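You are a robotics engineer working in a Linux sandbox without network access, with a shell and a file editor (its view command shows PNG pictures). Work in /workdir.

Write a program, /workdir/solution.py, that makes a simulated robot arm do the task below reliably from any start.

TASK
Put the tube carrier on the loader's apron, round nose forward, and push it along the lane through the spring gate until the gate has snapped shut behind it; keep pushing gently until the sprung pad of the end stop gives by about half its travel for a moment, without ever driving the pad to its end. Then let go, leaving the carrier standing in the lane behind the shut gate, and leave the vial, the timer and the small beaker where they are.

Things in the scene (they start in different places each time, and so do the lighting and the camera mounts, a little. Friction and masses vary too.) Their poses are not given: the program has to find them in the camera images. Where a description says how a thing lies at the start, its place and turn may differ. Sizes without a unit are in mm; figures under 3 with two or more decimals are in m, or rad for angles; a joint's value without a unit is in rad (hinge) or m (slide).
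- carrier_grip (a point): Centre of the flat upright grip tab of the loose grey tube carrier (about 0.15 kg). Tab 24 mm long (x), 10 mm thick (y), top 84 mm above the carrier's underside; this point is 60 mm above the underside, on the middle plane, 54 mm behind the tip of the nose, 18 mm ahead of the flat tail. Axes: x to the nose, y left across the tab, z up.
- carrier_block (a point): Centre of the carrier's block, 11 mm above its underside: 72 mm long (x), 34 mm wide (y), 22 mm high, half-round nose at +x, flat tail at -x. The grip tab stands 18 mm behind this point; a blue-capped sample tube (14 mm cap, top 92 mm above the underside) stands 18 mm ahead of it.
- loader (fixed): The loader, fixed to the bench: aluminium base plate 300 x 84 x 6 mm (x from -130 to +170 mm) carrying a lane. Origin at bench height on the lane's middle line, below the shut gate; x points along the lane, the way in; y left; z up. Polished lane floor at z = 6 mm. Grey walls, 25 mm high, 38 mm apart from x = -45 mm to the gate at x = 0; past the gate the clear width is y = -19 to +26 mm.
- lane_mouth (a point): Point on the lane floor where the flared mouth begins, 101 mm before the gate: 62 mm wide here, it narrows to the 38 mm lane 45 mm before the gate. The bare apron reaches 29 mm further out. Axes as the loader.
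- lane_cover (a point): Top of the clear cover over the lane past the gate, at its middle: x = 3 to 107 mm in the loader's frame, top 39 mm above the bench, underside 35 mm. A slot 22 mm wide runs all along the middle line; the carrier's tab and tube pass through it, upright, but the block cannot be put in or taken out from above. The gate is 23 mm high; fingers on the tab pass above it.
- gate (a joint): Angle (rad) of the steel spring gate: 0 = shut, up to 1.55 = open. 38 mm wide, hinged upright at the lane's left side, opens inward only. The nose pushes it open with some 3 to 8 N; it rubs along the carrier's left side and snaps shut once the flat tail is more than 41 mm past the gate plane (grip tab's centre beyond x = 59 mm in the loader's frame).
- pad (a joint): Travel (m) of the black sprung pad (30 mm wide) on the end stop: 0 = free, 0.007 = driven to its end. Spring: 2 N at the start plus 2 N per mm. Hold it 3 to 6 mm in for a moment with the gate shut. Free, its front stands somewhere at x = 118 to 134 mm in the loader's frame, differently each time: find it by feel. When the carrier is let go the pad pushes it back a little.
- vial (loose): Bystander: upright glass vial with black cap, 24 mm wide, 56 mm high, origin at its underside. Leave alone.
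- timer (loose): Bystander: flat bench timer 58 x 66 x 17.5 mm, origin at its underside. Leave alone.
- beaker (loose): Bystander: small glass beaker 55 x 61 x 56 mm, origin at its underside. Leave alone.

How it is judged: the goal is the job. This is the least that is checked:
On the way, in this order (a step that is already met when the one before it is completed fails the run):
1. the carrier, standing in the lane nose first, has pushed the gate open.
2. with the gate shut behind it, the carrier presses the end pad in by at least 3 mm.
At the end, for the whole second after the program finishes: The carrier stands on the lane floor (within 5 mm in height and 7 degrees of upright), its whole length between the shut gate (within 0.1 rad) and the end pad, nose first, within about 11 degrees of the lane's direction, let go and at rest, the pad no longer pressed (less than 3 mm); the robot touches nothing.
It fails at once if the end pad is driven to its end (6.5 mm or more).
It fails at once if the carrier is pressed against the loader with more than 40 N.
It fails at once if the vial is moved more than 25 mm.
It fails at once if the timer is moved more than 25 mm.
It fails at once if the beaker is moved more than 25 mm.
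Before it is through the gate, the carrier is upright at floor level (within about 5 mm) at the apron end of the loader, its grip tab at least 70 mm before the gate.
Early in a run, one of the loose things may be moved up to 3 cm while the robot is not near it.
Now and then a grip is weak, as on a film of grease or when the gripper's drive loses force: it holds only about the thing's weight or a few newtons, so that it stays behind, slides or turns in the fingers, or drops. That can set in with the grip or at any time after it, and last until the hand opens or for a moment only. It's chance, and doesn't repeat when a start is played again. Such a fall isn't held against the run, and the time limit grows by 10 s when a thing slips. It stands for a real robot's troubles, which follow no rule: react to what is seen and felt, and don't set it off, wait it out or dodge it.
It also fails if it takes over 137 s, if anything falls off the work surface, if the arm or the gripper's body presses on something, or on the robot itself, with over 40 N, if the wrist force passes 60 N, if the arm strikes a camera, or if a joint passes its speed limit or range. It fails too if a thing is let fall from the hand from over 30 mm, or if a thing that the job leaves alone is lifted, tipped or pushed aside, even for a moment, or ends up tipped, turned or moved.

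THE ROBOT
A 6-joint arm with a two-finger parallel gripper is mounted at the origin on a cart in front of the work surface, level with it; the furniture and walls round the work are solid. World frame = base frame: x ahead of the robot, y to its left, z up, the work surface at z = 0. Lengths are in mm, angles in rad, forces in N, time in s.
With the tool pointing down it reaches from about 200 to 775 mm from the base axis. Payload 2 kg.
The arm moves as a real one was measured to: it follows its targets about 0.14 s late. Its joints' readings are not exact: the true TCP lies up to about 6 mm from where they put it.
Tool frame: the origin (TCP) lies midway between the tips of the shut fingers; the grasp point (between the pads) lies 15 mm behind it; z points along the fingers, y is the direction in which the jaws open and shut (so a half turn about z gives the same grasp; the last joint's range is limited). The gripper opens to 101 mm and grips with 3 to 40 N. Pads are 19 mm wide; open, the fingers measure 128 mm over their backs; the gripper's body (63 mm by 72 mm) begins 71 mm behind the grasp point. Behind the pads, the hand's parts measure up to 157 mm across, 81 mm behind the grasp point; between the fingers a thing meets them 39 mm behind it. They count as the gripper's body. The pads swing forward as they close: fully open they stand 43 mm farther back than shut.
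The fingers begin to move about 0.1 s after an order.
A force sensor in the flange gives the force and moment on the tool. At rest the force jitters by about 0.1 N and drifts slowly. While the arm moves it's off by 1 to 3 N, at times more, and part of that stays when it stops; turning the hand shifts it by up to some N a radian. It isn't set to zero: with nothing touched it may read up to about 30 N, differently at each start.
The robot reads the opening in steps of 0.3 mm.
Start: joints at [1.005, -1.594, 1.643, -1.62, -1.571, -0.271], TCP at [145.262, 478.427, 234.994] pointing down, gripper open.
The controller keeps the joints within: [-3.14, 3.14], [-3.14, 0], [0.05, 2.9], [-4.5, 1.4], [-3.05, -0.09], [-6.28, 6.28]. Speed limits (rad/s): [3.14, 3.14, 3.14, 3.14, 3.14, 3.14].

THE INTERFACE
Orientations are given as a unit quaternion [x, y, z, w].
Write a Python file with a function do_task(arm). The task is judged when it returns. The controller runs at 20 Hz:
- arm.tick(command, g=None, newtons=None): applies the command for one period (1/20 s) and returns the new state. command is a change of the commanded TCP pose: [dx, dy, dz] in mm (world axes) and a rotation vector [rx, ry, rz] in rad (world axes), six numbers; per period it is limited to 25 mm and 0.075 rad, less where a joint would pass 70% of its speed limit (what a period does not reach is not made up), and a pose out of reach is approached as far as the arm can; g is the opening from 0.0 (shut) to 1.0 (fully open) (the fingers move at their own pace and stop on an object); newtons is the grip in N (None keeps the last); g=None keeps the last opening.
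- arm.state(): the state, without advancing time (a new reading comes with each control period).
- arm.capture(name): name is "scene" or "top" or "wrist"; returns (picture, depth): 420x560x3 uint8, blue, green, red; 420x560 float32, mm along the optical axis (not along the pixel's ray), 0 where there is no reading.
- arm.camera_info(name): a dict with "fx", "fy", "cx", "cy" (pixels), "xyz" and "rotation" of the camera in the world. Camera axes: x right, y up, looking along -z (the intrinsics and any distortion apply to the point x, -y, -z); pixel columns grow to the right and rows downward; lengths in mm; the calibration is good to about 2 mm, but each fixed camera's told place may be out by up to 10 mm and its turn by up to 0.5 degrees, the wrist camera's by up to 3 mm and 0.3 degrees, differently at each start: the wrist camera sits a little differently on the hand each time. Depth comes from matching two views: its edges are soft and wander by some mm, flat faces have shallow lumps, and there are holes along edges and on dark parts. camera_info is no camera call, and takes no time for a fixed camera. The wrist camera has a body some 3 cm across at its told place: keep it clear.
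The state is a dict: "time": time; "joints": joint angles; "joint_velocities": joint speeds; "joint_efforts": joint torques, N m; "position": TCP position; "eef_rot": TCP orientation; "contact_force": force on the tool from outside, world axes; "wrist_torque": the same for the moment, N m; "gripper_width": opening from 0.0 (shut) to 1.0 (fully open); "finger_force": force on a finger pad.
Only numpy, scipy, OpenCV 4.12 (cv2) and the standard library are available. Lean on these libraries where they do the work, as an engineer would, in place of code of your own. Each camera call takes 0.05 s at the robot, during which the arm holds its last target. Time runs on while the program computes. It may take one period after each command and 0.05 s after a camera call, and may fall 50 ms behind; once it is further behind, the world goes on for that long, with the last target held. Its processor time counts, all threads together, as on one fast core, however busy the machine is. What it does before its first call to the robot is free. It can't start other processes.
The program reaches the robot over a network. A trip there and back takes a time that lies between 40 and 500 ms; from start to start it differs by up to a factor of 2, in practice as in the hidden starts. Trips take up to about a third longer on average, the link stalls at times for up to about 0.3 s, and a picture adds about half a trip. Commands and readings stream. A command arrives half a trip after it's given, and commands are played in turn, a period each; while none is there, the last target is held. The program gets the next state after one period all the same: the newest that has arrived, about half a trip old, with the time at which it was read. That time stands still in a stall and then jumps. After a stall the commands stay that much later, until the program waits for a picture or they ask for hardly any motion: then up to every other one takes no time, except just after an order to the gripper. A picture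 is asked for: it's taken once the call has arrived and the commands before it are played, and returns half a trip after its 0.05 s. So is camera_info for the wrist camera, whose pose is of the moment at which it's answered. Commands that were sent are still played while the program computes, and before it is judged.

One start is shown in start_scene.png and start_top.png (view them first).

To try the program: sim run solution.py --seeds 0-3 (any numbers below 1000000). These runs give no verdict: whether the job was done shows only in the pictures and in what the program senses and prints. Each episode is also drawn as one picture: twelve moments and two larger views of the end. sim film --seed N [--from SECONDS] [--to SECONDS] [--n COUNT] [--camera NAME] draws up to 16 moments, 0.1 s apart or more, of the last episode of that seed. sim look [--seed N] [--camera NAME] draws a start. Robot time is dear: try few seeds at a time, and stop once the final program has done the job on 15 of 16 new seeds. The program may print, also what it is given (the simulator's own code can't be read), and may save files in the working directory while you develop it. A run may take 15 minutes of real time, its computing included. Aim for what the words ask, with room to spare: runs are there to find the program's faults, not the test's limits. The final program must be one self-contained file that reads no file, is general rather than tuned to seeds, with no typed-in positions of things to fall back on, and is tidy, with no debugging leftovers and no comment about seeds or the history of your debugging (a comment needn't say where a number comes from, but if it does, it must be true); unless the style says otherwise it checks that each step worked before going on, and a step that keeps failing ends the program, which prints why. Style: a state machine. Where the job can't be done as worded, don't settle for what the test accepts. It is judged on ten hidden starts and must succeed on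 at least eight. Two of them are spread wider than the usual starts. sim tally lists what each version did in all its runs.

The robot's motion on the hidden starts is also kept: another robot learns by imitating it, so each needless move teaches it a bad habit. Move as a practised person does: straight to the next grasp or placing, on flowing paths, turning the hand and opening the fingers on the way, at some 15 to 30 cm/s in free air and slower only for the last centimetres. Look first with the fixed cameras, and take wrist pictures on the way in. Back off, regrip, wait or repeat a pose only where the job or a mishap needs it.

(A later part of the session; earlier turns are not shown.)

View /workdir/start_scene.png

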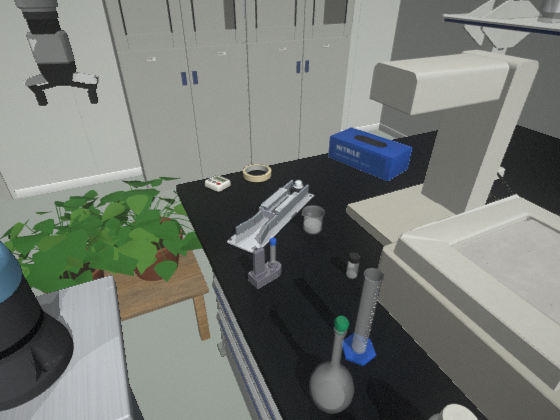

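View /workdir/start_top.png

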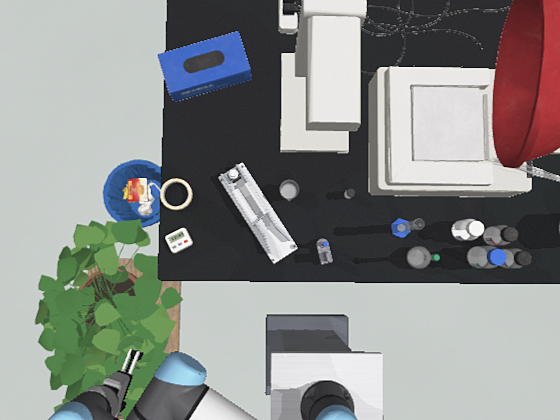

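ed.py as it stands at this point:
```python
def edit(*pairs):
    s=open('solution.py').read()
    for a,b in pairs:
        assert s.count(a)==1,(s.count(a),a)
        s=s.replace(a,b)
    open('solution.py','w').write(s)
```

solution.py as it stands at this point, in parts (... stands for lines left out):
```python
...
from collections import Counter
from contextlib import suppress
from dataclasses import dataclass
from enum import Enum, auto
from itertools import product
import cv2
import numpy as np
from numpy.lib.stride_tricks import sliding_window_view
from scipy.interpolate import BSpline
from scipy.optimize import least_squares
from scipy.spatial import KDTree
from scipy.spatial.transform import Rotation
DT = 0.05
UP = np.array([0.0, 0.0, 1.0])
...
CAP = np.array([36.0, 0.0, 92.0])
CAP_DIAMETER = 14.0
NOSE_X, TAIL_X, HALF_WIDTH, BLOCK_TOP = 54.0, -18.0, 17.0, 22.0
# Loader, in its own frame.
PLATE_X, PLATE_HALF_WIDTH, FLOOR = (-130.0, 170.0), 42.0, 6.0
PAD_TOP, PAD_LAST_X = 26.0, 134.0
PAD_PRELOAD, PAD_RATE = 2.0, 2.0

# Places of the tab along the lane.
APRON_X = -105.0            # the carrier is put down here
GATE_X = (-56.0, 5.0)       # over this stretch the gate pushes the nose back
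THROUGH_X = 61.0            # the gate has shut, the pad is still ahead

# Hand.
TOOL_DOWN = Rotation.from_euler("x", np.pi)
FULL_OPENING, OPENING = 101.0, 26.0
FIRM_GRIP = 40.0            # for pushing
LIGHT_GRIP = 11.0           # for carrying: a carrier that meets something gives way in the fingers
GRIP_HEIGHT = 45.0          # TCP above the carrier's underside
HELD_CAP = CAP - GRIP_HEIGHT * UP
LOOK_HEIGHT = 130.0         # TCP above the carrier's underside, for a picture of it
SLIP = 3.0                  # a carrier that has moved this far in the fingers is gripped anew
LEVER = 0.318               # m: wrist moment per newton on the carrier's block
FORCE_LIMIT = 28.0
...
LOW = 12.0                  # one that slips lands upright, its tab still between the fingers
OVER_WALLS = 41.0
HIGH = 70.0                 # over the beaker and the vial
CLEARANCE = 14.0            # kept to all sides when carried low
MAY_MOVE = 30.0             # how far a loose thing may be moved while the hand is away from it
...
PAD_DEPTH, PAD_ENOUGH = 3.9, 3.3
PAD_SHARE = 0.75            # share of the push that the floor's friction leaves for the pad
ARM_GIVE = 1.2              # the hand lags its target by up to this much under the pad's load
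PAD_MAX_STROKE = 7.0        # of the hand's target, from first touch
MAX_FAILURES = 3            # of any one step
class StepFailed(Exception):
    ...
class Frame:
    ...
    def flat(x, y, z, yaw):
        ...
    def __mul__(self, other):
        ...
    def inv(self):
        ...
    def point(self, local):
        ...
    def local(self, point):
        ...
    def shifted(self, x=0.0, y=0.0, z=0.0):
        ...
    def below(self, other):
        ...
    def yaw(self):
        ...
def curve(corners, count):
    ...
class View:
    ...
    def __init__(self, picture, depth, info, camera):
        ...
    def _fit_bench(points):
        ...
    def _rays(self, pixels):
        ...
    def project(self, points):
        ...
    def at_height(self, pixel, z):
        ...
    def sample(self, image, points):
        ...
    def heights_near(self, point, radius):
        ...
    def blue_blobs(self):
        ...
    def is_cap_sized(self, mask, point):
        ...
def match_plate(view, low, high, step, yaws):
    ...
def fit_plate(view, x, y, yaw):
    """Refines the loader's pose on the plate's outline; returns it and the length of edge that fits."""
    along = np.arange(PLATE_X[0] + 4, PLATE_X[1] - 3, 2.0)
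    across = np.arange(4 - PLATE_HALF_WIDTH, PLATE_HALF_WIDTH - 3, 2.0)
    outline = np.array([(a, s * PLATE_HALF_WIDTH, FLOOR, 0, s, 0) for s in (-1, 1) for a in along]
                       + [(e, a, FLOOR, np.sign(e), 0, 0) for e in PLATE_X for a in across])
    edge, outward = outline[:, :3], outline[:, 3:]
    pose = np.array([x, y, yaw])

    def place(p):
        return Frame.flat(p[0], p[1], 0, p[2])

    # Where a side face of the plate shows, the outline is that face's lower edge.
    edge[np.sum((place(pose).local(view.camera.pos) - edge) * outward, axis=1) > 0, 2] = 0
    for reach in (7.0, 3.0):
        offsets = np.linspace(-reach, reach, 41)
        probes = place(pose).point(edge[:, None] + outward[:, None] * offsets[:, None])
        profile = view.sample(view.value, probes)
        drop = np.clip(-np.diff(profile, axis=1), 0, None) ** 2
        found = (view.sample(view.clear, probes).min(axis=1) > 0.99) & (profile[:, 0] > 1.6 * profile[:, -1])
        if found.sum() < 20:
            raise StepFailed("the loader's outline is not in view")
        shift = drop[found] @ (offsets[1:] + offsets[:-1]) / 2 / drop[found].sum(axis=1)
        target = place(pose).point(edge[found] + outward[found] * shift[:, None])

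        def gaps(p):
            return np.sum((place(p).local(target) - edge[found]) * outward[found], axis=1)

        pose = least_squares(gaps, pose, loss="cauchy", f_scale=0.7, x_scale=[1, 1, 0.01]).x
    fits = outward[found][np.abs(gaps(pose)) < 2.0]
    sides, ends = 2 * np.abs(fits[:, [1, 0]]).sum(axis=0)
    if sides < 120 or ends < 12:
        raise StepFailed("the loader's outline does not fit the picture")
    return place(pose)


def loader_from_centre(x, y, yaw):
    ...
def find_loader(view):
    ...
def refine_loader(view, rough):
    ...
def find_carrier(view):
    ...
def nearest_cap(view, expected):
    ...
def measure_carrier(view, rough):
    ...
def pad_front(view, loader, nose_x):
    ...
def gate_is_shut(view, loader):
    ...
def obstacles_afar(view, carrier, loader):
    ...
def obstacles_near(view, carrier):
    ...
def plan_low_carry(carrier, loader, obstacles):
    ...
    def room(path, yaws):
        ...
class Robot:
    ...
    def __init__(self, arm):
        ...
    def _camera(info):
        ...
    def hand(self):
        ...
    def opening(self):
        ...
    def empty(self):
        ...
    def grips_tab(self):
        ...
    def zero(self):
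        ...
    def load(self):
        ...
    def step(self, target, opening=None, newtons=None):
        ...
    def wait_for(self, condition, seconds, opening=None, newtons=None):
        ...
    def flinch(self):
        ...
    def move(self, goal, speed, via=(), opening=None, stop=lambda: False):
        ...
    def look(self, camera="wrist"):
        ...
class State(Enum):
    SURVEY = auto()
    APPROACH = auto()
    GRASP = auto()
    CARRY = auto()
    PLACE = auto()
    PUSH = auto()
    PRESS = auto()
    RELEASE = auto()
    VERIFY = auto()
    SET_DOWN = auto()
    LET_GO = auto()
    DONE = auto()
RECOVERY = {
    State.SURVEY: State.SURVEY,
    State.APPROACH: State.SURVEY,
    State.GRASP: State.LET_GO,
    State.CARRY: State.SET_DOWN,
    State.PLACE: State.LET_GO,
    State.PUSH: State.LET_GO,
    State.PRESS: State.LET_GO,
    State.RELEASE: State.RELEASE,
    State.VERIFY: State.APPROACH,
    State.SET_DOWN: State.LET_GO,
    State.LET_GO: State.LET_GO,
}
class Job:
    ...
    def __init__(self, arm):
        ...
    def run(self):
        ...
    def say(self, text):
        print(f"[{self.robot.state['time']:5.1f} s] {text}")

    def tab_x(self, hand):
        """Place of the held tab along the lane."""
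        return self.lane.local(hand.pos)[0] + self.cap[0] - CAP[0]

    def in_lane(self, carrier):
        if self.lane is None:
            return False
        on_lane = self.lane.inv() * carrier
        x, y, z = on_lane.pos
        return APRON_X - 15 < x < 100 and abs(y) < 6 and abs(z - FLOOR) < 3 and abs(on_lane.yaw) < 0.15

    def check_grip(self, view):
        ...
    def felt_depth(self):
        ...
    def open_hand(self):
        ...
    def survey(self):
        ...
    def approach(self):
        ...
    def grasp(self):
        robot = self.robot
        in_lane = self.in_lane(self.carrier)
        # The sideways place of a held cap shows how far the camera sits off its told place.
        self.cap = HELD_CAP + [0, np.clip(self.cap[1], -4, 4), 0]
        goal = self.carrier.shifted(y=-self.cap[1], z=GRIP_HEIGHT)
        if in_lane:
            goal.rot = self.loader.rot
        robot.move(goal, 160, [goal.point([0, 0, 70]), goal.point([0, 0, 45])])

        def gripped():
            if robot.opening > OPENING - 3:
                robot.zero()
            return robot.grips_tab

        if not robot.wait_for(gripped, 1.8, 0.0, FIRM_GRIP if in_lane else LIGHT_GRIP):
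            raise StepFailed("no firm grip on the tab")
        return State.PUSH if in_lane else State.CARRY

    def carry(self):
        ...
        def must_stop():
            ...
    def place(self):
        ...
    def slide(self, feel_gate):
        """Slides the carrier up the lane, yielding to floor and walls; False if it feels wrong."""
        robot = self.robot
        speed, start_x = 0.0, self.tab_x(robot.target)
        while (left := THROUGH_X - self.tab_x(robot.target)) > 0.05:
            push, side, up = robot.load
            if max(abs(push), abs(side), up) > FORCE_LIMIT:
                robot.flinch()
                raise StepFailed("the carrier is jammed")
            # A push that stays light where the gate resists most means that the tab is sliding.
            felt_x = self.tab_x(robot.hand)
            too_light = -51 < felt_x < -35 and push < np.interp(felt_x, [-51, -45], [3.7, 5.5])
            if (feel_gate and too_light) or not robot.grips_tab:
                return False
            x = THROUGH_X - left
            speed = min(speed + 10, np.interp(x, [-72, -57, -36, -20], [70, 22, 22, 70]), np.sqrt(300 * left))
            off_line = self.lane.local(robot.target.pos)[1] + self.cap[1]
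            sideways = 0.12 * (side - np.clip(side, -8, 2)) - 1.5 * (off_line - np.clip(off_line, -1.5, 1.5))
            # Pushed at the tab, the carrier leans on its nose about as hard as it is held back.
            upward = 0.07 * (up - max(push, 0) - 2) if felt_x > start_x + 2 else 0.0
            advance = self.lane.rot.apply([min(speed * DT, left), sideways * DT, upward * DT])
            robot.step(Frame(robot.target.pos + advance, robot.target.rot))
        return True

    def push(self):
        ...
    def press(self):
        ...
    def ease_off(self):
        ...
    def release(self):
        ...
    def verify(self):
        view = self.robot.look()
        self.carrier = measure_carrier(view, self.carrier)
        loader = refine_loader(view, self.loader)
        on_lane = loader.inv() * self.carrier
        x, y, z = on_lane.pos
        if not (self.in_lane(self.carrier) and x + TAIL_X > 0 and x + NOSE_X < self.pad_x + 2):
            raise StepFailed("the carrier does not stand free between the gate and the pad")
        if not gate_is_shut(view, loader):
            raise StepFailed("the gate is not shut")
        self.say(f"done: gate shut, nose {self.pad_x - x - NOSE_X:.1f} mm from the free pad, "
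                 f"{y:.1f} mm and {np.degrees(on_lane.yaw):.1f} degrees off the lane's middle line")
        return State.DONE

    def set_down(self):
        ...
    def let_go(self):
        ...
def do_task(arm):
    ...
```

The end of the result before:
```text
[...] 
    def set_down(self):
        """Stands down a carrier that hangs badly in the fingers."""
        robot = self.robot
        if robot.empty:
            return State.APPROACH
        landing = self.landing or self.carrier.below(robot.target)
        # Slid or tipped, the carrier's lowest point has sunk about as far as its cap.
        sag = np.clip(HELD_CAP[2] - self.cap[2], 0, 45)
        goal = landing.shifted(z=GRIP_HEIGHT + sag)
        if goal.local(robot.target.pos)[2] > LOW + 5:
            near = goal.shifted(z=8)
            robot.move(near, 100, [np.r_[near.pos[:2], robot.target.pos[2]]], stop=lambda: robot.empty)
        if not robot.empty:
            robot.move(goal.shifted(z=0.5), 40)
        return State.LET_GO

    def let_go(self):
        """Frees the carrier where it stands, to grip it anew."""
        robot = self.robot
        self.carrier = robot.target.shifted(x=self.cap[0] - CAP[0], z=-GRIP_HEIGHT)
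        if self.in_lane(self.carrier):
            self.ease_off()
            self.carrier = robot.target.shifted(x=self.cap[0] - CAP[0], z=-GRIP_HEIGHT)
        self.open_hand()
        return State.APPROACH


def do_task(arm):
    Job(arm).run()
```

```bash
cd /workdir; python3 - <<'E'
from ed import edit
edit(("on the plate's outline; returns it and the length of edge that fits.","on the outline of its base plate."),
("GATE_X = (","NARROW_X = -75.0            # from here on the walls guide it\nGATE_X = ("),
('''    def in_lane(self, carrier):
''','''    def in_lane(self, carrier):
        """Whether the carrier can be pushed on from where it is."""
'''),
('''        return APRON_X - 15 < x < 100 and abs(y) < 6 and abs(z - FLOOR) < 3 and abs(on_lane.yaw) < 0.15
''','''        if x > NARROW_X:
            return x < PAD_LAST_X and abs(y) < 12 and z < FLOOR + 8
        return x > APRON_X - 15 and abs(y) < 6 and abs(z - FLOOR) < 3 and abs(on_lane.yaw) < 0.15
'''),
('''            off_line = self.lane.local(robot.target.pos)[1] + self.cap[1]
            sideways = 0.12 * (side - np.clip(side, -8, 2)) - 1.5 * (off_line - np.clip(off_line, -1.5, 1.5))
''','''            if x < NARROW_X:
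                sideways = -4 * (self.lane.local(robot.target.pos)[1] + self.cap[1])
            else:
                # The gate itself presses the carrier to the right; only more than that is a wall.
                sideways = 0.12 * (side - np.clip(side, -8, 2))
'''),
('''        if not (self.in_lane(self.carrier) and x + TAIL_X > 0 and x + NOSE_X < self.pad_x + 2):
''','''        standing = abs(z - FLOOR) < 4 and abs(on_lane.yaw) < 0.15
        if not (standing and x + TAIL_X > 0 and x + NOSE_X < self.pad_x + 2):
'''),
('"no firm grip on the tab"','"no sound grip on the tab"'),
)
E
sed -n 325,500p solution.py; sim run solution.py --seeds 100-107 | tee f1.txt
```

```text
    """Whether the gate stands across the middle of the lane."""
    x, y, z = (view.to_robot.inv() * loader).local(view.points[view.valid]).T
    return np.sum((np.abs(x) < 5) & (np.abs(y) < 8) & (np.abs(z - 22) < 8)) > 25


def obstacles_afar(view, carrier, loader):
    """(x, y) to keep clear of away from the carrier, from a fixed camera.

    Loose things there may yet be moved, so all but the loader count as larger than they are.
    """
    z = view.points[..., 2]
    points = view.points[view.valid & (z < 120) & ((z > 28) | ((z > 8) & (view.bright > 0)))]
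    distance = np.linalg.norm(points[:, :2] - carrier.pos[:2], axis=1)
    x, y, _ = loader.local(points).T
    on_loader = (x > PLATE_X[0] - 20) & (x < PLATE_X[1] + 20) & (np.abs(y) < PLATE_HALF_WIDTH + 20)
    others = np.unique(np.round(points[(distance > 130) & (distance < 600) & ~on_loader, :2] / 6), axis=0) * 6
    angles = np.arange(8) * np.pi / 4
    grown = others[:, None] + MAY_MOVE * np.c_[np.cos(angles), np.sin(angles)]
    plate = list(product(np.linspace(*PLATE_X, 40), np.linspace(-1, 1, 11) * PLATE_HALF_WIDTH, [0]))
    return np.vstack([others, grown.reshape(-1, 2), loader.point(plate)[:, :2]])


def obstacles_near(view, carrier):
    """(x, y) of what stands on the bench in a wrist picture, but for the carrier and the hand."""
    box = list(product((TAIL_X, NOSE_X), (-HALF_WIDTH, HALF_WIDTH), (0, BLOCK_TOP)))
    box += product((TAIL_X, NOSE_X - 8), (-8, 8), [CAP[2]])
    outline = view.project((view.to_robot.inv() * carrier).point(box))
    z = view.points[..., 2]
    own = (view.valid & (z > 115)).astype(np.uint8)
    cv2.fillConvexPoly(own, cv2.convexHull(outline.astype(np.int32)), 1)
    standing = view.valid & (z > 5) & (cv2.dilate(own, np.ones((15, 15))) == 0)
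    standing = cv2.erode(standing.astype(np.uint8), np.ones((3, 3))) > 0
    return view.to_robot.point(view.points[::2, ::2][standing[::2, ::2]])[:, :2]


# ---------------------------------------------------------------- planning

def plan_low_carry(carrier, loader, obstacles):
    """Shortest free way along the bench to a spot beside the apron, as (via point, spot), or None."""
    tree = KDTree(obstacles, balanced_tree=False)
    spine = np.linspace(TAIL_X + 8, NOSE_X - HALF_WIDTH, 4)

    def room(path, yaws):
        along = np.c_[np.cos(yaws), np.sin(yaws)]
        probes = path[:, None, :2] + spine[:, None] * along[:, None]
        return tree.query(probes, distance_upper_bound=HALF_WIDTH + CLEARANCE + 1)[0].min() - HALF_WIDTH

    needed = min(CLEARANCE, room(carrier.pos[None], [carrier.yaw]) - 1)
    if needed < 4:
        return None
    turn = (carrier.inv() * loader).yaw
    side = np.sign(loader.local(carrier.pos)[1])
    plans = []
    for back, out in product((0, 25), (85, 105)):
        spot = Frame(loader.point([APRON_X - back, side * out, 0]), loader.rot)
        spot.pos[2] -= carrier.local(spot.pos)[2]
        # From the spot on, the carrier clears the loader's wall but not the beaker or the vial.
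        x, y, _ = loader.local(np.c_[obstacles, np.zeros(len(obstacles))]).T
        if np.any((np.abs(x - APRON_X + back - 22) < 54) & (side * y > PLATE_HALF_WIDTH + 22) & (side * y < out)):
            continue
        middle = (carrier.pos + spot.pos) / 2
        # Detours keep over the bench, whose edge lies towards the robot.
        nearest_x = min(carrier.pos[0], spot.pos[0]) - 25
        for dx, dy in product((0, -25, -50, -75, 25), (0, -0.25, -0.5, 0.25)):
            via = middle + [max(dx, nearest_x - middle[0]), dy * (spot.pos[1] - carrier.pos[1]), 0]
            path, length = curve([carrier.pos, via, spot.pos], 40)
            plans.append((length[-1] + 2 * (back + out), via, spot, path, length / max(length[-1], 1.0)))
    for _, via, spot, path, progress in sorted(plans, key=lambda plan: plan[0]):
        if room(path, carrier.yaw + turn * progress) >= needed:
            return via, spot
    return None


# ------------------------------------------------------------------- robot

class Robot:
    """The arm, with the pose it was last sent to, smooth moves and a zeroed force sensor."""

    def __init__(self, arm):
        self.arm = arm
        self.state = arm.state()
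        self.target = self.hand
        self.wrist_info = arm.camera_info("wrist")
        self.mount = self.hand.inv() * self._camera(self.wrist_info)
        self.zero()

    @staticmethod
    def _camera(info):
        return Frame(np.array(info["xyz"], float), Rotation.from_quat(info["rotation"]))

    @property
    def hand(self):
        """The measured pose, which is some tenths of a second behind the target."""
        return Frame(np.array(self.state["position"], float), Rotation.from_quat(self.state["eef_rot"]) * TOOL_DOWN)

    @property
    def opening(self):
        return self.state["gripper_width"] * FULL_OPENING

    @property
    def empty(self):
        return self.opening < 7

    @property
    def grips_tab(self):
        return not self.empty and self.opening < 13 and self.state["finger_force"] > 0.6 * LIGHT_GRIP

    def zero(self):
        self.rest_force = np.array(self.state["contact_force"])
        self.rest_torque = np.array(self.state["wrist_torque"])

    @property
    def load(self):
        """Force on the carrier as (backward, leftward, upward).

        The level parts are taken from the moment, which is far less noisy than the force.
        """
        to_hand = self.target.rot.inv()
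        torque = to_hand.apply(self.state["wrist_torque"] - self.rest_torque)
        return torque[1] / LEVER, torque[0] / LEVER, self.state["contact_force"][2] - self.rest_force[2]

    def step(self, target, opening=None, newtons=None):
        command = np.r_[target.pos - self.target.pos, (target.rot * self.target.rot.inv()).as_rotvec()]
        self.state = self.arm.tick(command, None if opening is None else opening / FULL_OPENING, newtons)
        self.target = target

    def wait_for(self, condition, seconds, opening=None, newtons=None):
        for _ in range(round(seconds / DT)):
            self.step(self.target, opening, newtons)
            if condition():
                return True
        return False

    def flinch(self):
        """Takes the target back to where the hand last was."""
        periods = int(np.linalg.norm(self.hand.pos - self.target.pos) / 12) + 1
        for pos in np.linspace(self.target.pos, self.hand.pos, periods + 1)[1:]:
            self.step(Frame(pos, self.target.rot))

    def move(self, goal, speed, via=(), opening=None, stop=lambda: False):
        """Flows to the goal, rounding the via points; brakes on its path once stop() is true."""
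        start, start_force = self.target, np.array(self.state["contact_force"])
        path, length = curve([start.pos, *via, goal.pos], 200)
        turn = (goal.rot * start.rot.inv()).as_rotvec()
        periods = int(max(length[-1] / speed, np.linalg.norm(turn) / 1.1) / DT) + 1
        ramp = np.hanning(11)[1:-1]
        ramp /= ramp.sum()
        drive = np.ones(periods) / periods
        for k in range(periods + len(ramp) - 1):
            if stop():
                drive[k:] = 0
            done = np.convolve(drive, ramp)[:k + 1].sum()
            pos = np.array([np.interp(done * length[-1], length, axis) for axis in path.T])
            self.step(Frame(pos, Rotation.from_rotvec(done * turn) * start.rot), opening)
            if np.linalg.norm(self.state["contact_force"] - start_force) > FORCE_LIMIT:
                self.flinch()
                raise StepFailed("the hand ran into something")
            if not drive[max(0, k + 2 - len(ramp)):].any():
                break

    def look(self, camera="wrist"):
        if camera != "wrist":
            info = self.arm.camera_info(camera)
            return View(*self.arm.capture(camera), info, self._camera(info))
        self.wait_for(lambda: False, 0.15)
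        picture, depth = self.arm.capture(camera)
        self.state = self.arm.state()
        return View(picture, depth, self.wrist_info, self.hand * self.mount)


# ----------------------------------------------------------- state machine

class State(Enum):
    SURVEY = auto()
    APPROACH = auto()
    GRASP = auto()
seed 100: ran (24.15 s, 0.12 s of it while the program computed)
  peaks (forces smoothed over 0.04 s; joint_speed as a share of its limit): {'wrist_N': 16.0, 'joint_speed': 0.24}
  printed:
    [ 19.8 s] pad pressed in: 4.0 mm by feel, 4.3 mm by sight
    [ 22.6 s] done: gate shut, nose -0.4 mm from the free pad, 1.6 mm and 0.2 degrees off the lane's middle line
seed 101: ran (23.4 s, 0.11 s of it while the program computed)
  peaks (forces smoothed over 0.04 s; joint_speed as a share of its limit): {'wrist_N': 18.05, 'joint_speed': 0.21}
  printed:
    [ 18.8 s] pad pressed in: 4.1 mm by feel, 3.7 mm by sight
    [ 21.8 s] done: gate shut, nose 0.8 mm from the free pad, 0.9 mm and -0.3 degrees off the lane's middle line
seed 102: ran (22.57 s, 0.17 s of it while the program computed)
  peaks (forces smoothed over 0.04 s; joint_speed as a share of its limit): {'wrist_N': 16.3, 'joint_speed': 0.23}
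  printed:
    [ 18.4 s] pad pressed in: 4.0 mm by feel, 4.5 mm by sight
    [ 21.0 s] done: gate shut, nose -0.3 mm from the free pad, 1.7 mm and -0.3 degrees off the lane's middle line
seed 103: ran (26.98 s, 0.17 s of it while the program computed)
  peaks (forces smoothed over 0.04 s; joint_speed as a share of its limit): {'wrist_N': 18.32, 'joint_speed': 0.2}
  printed:
    [  7.0 s] CARRY failed: the carrier has slipped -6 mm back and 10 mm down
    [ 22.9 s] pad pressed in: 4.2 mm by feel, 4.6 mm by sight
    [ 25.5 s] done: gate shut, nose 0.1 mm from the free pad, 0.7 mm and 1.0 degrees off the lane's middle line
seed 104: ran (23.22 s, 0.11 s of it while the program computed)
  peaks (forces smoothed over 0.04 s; joint_speed as a share of its limit): {'wrist_N': 16.18, 'joint_speed': 0.23}
  printed:
    [ 18.7 s] pad pressed in: 4.0 mm by feel, 3.9 mm by sight
    [ 21.6 s] done: gate shut, nose 0.0 mm from the free pad, 1.5 mm and -0.2 degrees off the lane's middle line
seed 105: ran (29.92 s, 0.05 s of it while the program computed)
  peaks (forces smoothed over 0.04 s; joint_speed as a share of its limit): {'wrist_N': 16.47, 'joint_speed': 0.25}
  printed:
    [  8.3 s] CARRY failed: the carrier has slipped 2 mm back and 12 mm down
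    [ 25.3 s] pad pressed in: 4.0 mm by feel, 4.3 mm by sight
    [ 28.4 s] done: gate shut, nose -0.4 mm from the free pad, -0.3 mm and -0.2 degrees off the lane's middle line
seed 106: ran (23.58 s, 0.11 s of it while the program computed)
  peaks (forces smoothed over 0.04 s; joint_speed as a share of its limit): {'wrist_N': 16.91, 'joint_speed': 0.28}
  printed:
    [ 19.4 s] pad pressed in: 4.1 mm by feel, 4.3 mm by sight
    [ 22.1 s] done: gate shut, nose 0.1 mm from the free pad, 1.2 mm and 0.5 degrees off the lane's middle line
seed 107: ran (24.32 s, 0.11 s of it while the program computed)
  peaks (forces smoothed over 0.04 s; joint_speed as a share of its limit): {'wrist_N': 15.77, 'joint_speed': 0.26}
  printed:
    [ 19.9 s] pad pressed in: 4.0 mm by feel, 4.1 mm by sight
    [ 22.8 s] done: gate shut, nose -0.3 mm from the free pad, 1.4 mm and 1.0 degrees off the lane's middle line
seed 100 drawn, picture: /workdir/pics/film_61_100.png
seed 101 drawn, picture: /workdir/pics/film_61_101.png
seed 102 drawn, picture: /workdir/pics/film_61_102.png
seed 103 drawn, picture: /workdir/pics/film_61_103.png
seed 104 drawn, picture: /workdir/pics/film_61_104.png
seed 105 drawn, picture: /workdir/pics/film_61_105.png
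seed 106 drawn, picture: /workdir/pics/film_61_106.png
seed 107 drawn, picture: /workdir/pics/film_61_107.png
8 run
```

```bash
cd /workdir; sim run solution.py --seeds 108-115 | tee f2.txt | grep -v drawn; ls pics | grep _1[01][0-9] | tr '\n' ' '
python3 - <<'E'
import cv2,glob,numpy as np
I=[]
for s in range(100,116):
    im=cv2.imread(sorted(glob.glob(f'pics/film_*_{s}.png'))[-1])[675:]
    I.append(cv2.putText(cv2.resize(np.hstack([im[:,100:500],im[:,700:1050]]),None,fx=.62,fy=.62,interpolation=cv2.INTER_AREA),str(s),(4,20),0,.6,(0,255,255),2))
cv2.imwrite('d/o.png',np.vstack([np.hstack(I[k:k+4]) for k in range(0,16,4)]))
E
sim film --seed 105 --from 4.5 --to 17 --n 16 --camera scene
```

View /workdir/d/o.png

```text
seed 108: ran (23.42 s, 0.13 s of it while the program computed)
  peaks (forces smoothed over 0.04 s; joint_speed as a share of its limit): {'wrist_N': 16.11, 'joint_speed': 0.25}
  printed:
    [ 19.0 s] pad pressed in: 4.0 mm by feel, 3.8 mm by sight
    [ 21.9 s] done: gate shut, nose 0.4 mm from the free pad, 1.8 mm and 0.1 degrees off the lane's middle line
seed 109: ran (24.37 s, 0.17 s of it while the program computed)
  peaks (forces smoothed over 0.04 s; joint_speed as a share of its limit): {'wrist_N': 15.98, 'joint_speed': 0.22}
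  printed:
    [ 19.7 s] pad pressed in: 4.0 mm by feel, 4.6 mm by sight
    [ 22.8 s] done: gate shut, nose -0.3 mm from the free pad, 1.2 mm and 0.1 degrees off the lane's middle line
seed 110: ran (21.53 s, 0.13 s of it while the program computed)
  peaks (forces smoothed over 0.04 s; joint_speed as a share of its limit): {'wrist_N': 15.77, 'joint_speed': 0.28}
  printed:
    [ 17.4 s] pad pressed in: 4.0 mm by feel, 4.5 mm by sight
    [ 20.0 s] done: gate shut, nose -0.8 mm from the free pad, 0.8 mm and 0.4 degrees off the lane's middle line
seed 111: ran (24.34 s, 0.11 s of it while the program computed)
  peaks (forces smoothed over 0.04 s; joint_speed as a share of its limit): {'wrist_N': 15.84, 'joint_speed': 0.27}
  printed:
    [ 19.9 s] pad pressed in: 4.0 mm by feel, 4.3 mm by sight
    [ 22.8 s] done: gate shut, nose -0.5 mm from the free pad, -0.3 mm and -0.2 degrees off the lane's middle line
seed 112: ran (24.53 s, 0.1 s of it while the program computed)
  peaks (forces smoothed over 0.04 s; joint_speed as a share of its limit): {'wrist_N': 16.49, 'joint_speed': 0.35}
  printed:
    [ 19.8 s] pad pressed in: 4.0 mm by feel, 4.1 mm by sight
    [ 22.9 s] done: gate shut, nose -0.1 mm from the free pad, 1.7 mm and 0.2 degrees off the lane's middle line
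seed 113: ran (24.36 s, 0.12 s of it while the program computed)
  peaks (forces smoothed over 0.04 s; joint_speed as a share of its limit): {'wrist_N': 19.33, 'joint_speed': 0.21}
  printed:
    [ 19.7 s] pad pressed in: 4.1 mm by feel, 4.3 mm by sight
    [ 22.7 s] done: gate shut, nose -0.1 mm from the free pad, 0.4 mm and 0.0 degrees off the lane's middle line
seed 114: ran (22.68 s, 0.12 s of it while the program computed)
  peaks (forces smoothed over 0.04 s; joint_speed as a share of its limit): {'wrist_N': 15.8, 'joint_speed': 0.31}
  printed:
    [ 18.5 s] pad pressed in: 4.0 mm by feel, 4.7 mm by sight
    [ 21.2 s] done: gate shut, nose -1.0 mm from the free pad, 1.6 mm and -0.6 degrees off the lane's middle line
seed 115: ran (24.91 s, 0.12 s of it while the program computed)
  peaks (forces smoothed over 0.04 s; joint_speed as a share of its limit): {'wrist_N': 14.71, 'joint_speed': 0.24}
  printed:
    [ 20.2 s] pad pressed in: 3.9 mm by feel, 4.3 mm by sight
    [ 23.3 s] done: gate shut, nose -0.6 mm from the free pad, 1.1 mm and -0.1 degrees off the lane's middle line
8 run
film_61_100.png film_61_101.png film_61_102.png film_61_103.png film_61_104.png film_61_105.png film_61_106.png film_61_107.png film_69_108.png film_69_109.png film_69_110.png film_69_111.png film_69_112.png film_69_113.png film_69_114.png film_69_115.png picture: /workdir/pics/part_1_105.png
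```

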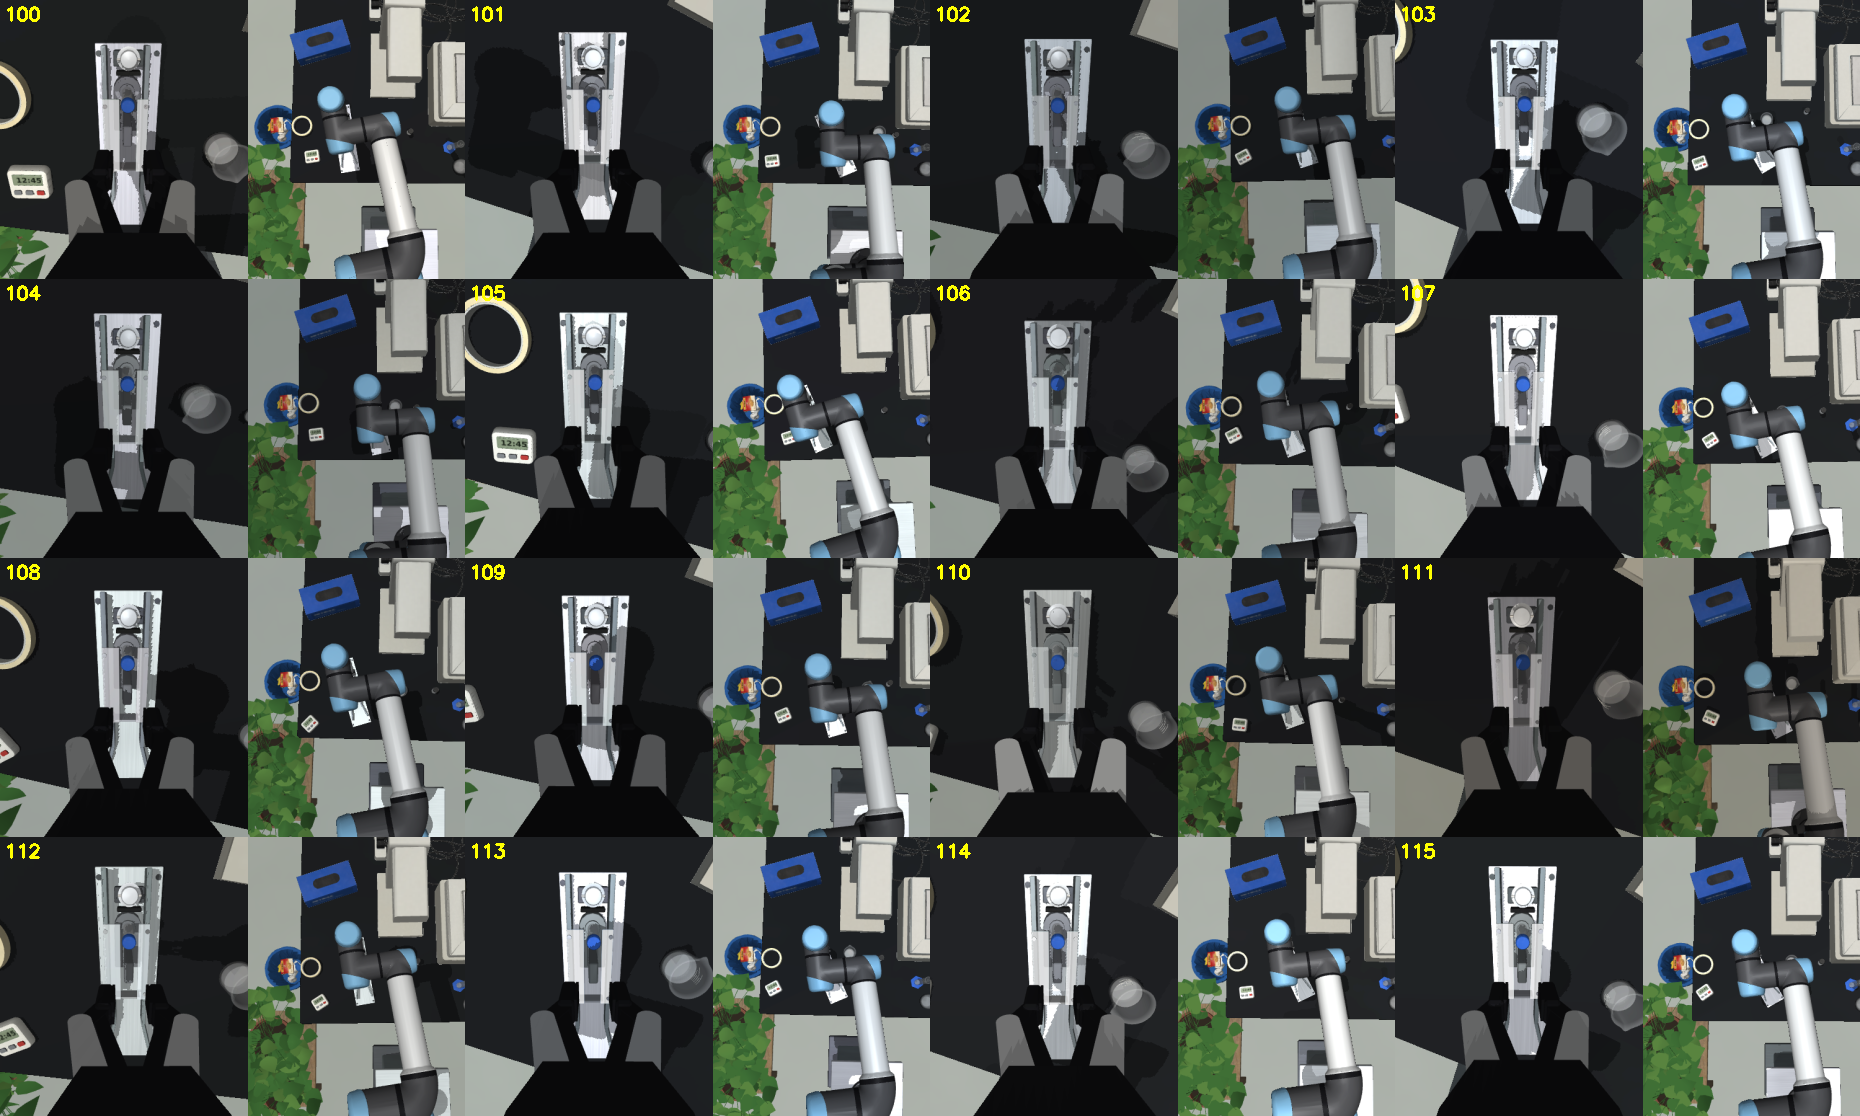

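View /workdir/pics/part_1_105.png

```bash
cd /workdir; sim tally | tail -15; grep -n -i -E "seed|open\(|pickle|debug" solution.py; mkdir -p dev_files; mv core.py dev.py dev2.py drop.py ed.py exp.py lib.py pad.py pics.py plot.py probe*.py rec.py v.py v1.py v2.py caps.py *.txt d dev_files/; ls
```

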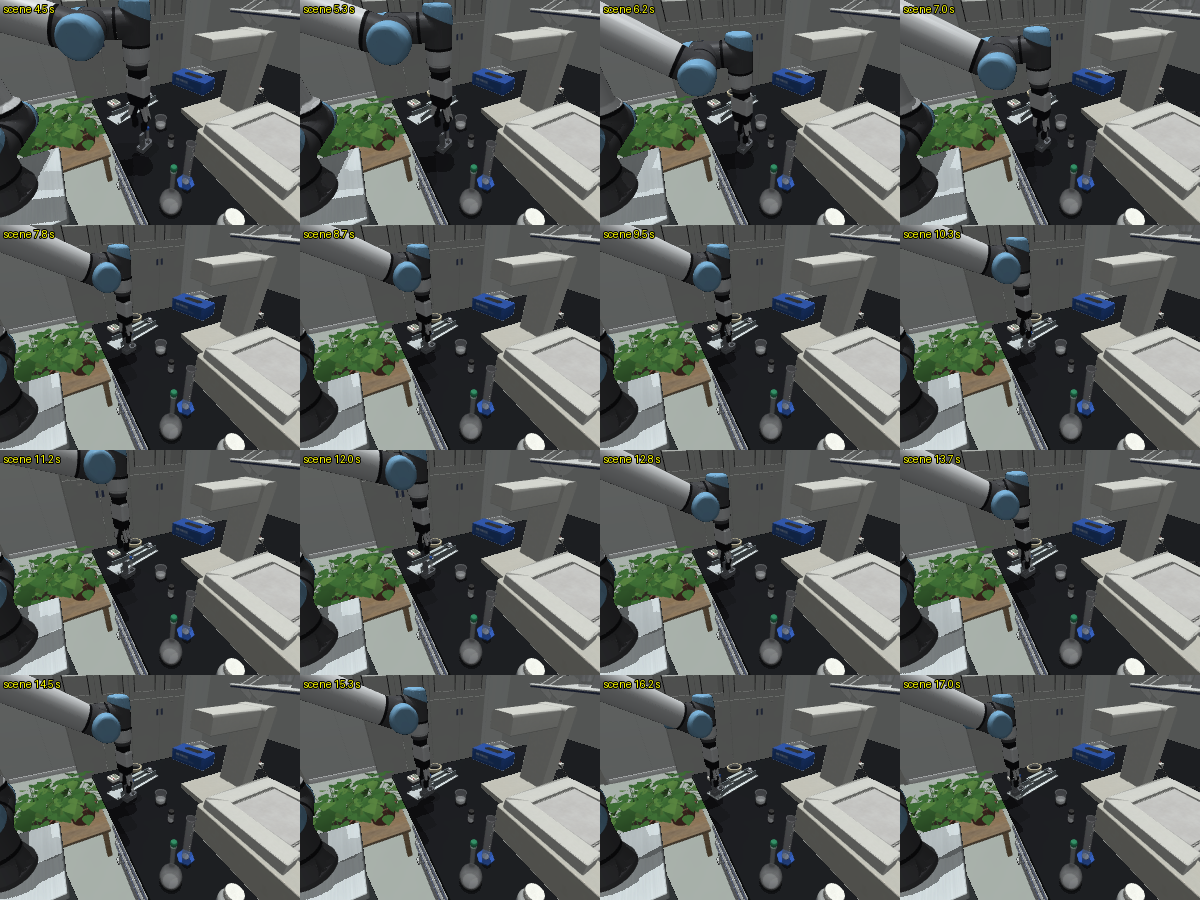

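```text
versions 1-1: 8 runs
version 2, probe2.py: 2 runs, on seeds 0-1; peak wrist force 0 N, highest fall 0 mm, largest shift of a thing to be left alone 0 mm
version 3, probe2.py: 2 runs, on seeds 0-1; peak wrist force 1 N, highest fall 0 mm, largest shift of a thing to be left alone 0 mm
version 4, dev.py: 2 runs, on seeds 0-1; peak wrist force 16 N, highest fall 0 mm, largest shift of a thing to be left alone 0 mm
version 5, dev.py: 4 runs, on seeds 2-5; peak wrist force 38 N, highest fall 0 mm, largest shift of a thing to be left alone 0 mm
version 6, dev.py: 6 runs, on seeds 6-11; peak wrist force 26 N, highest fall 0 mm, largest shift of a thing to be left alone 0 mm
version 7, dev.py: 4 runs, on seeds 12-15; peak wrist force 21 N, highest fall 0 mm, largest shift of a thing to be left alone 0 mm
version 8, dev2.py: 4 runs, on seeds 16-19; peak wrist force 6 N, highest fall 50 mm, largest shift of a thing to be left alone 0 mm
version 9, dev.py: 4 runs, on seeds 14,20-22; peak wrist force 19 N, highest fall 0 mm, largest shift of a thing to be left alone 0 mm
version 10, dev2.py: 4 runs, on seeds 16-19; peak wrist force 18 N, highest fall 3 mm, largest shift of a thing to be left alone 0 mm
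version 11, dev2.py: 7 runs, on seeds 16-22; peak wrist force 40 N, highest fall 1 mm, largest shift of a thing to be left alone 0 mm
version 12, dev2.py: 6 runs, on seeds 16-18,22-24; peak wrist force 29 N, highest fall 1 mm, largest shift of a thing to be left alone 0 mm
version 13, solution.py as it stands: 16 runs, on seeds 100-115; peak wrist force 19 N, highest fall 0 mm, largest shift of a thing to be left alone 0 mm
dev_files
pics
solution.py
start_scene.png
start_top.png
```

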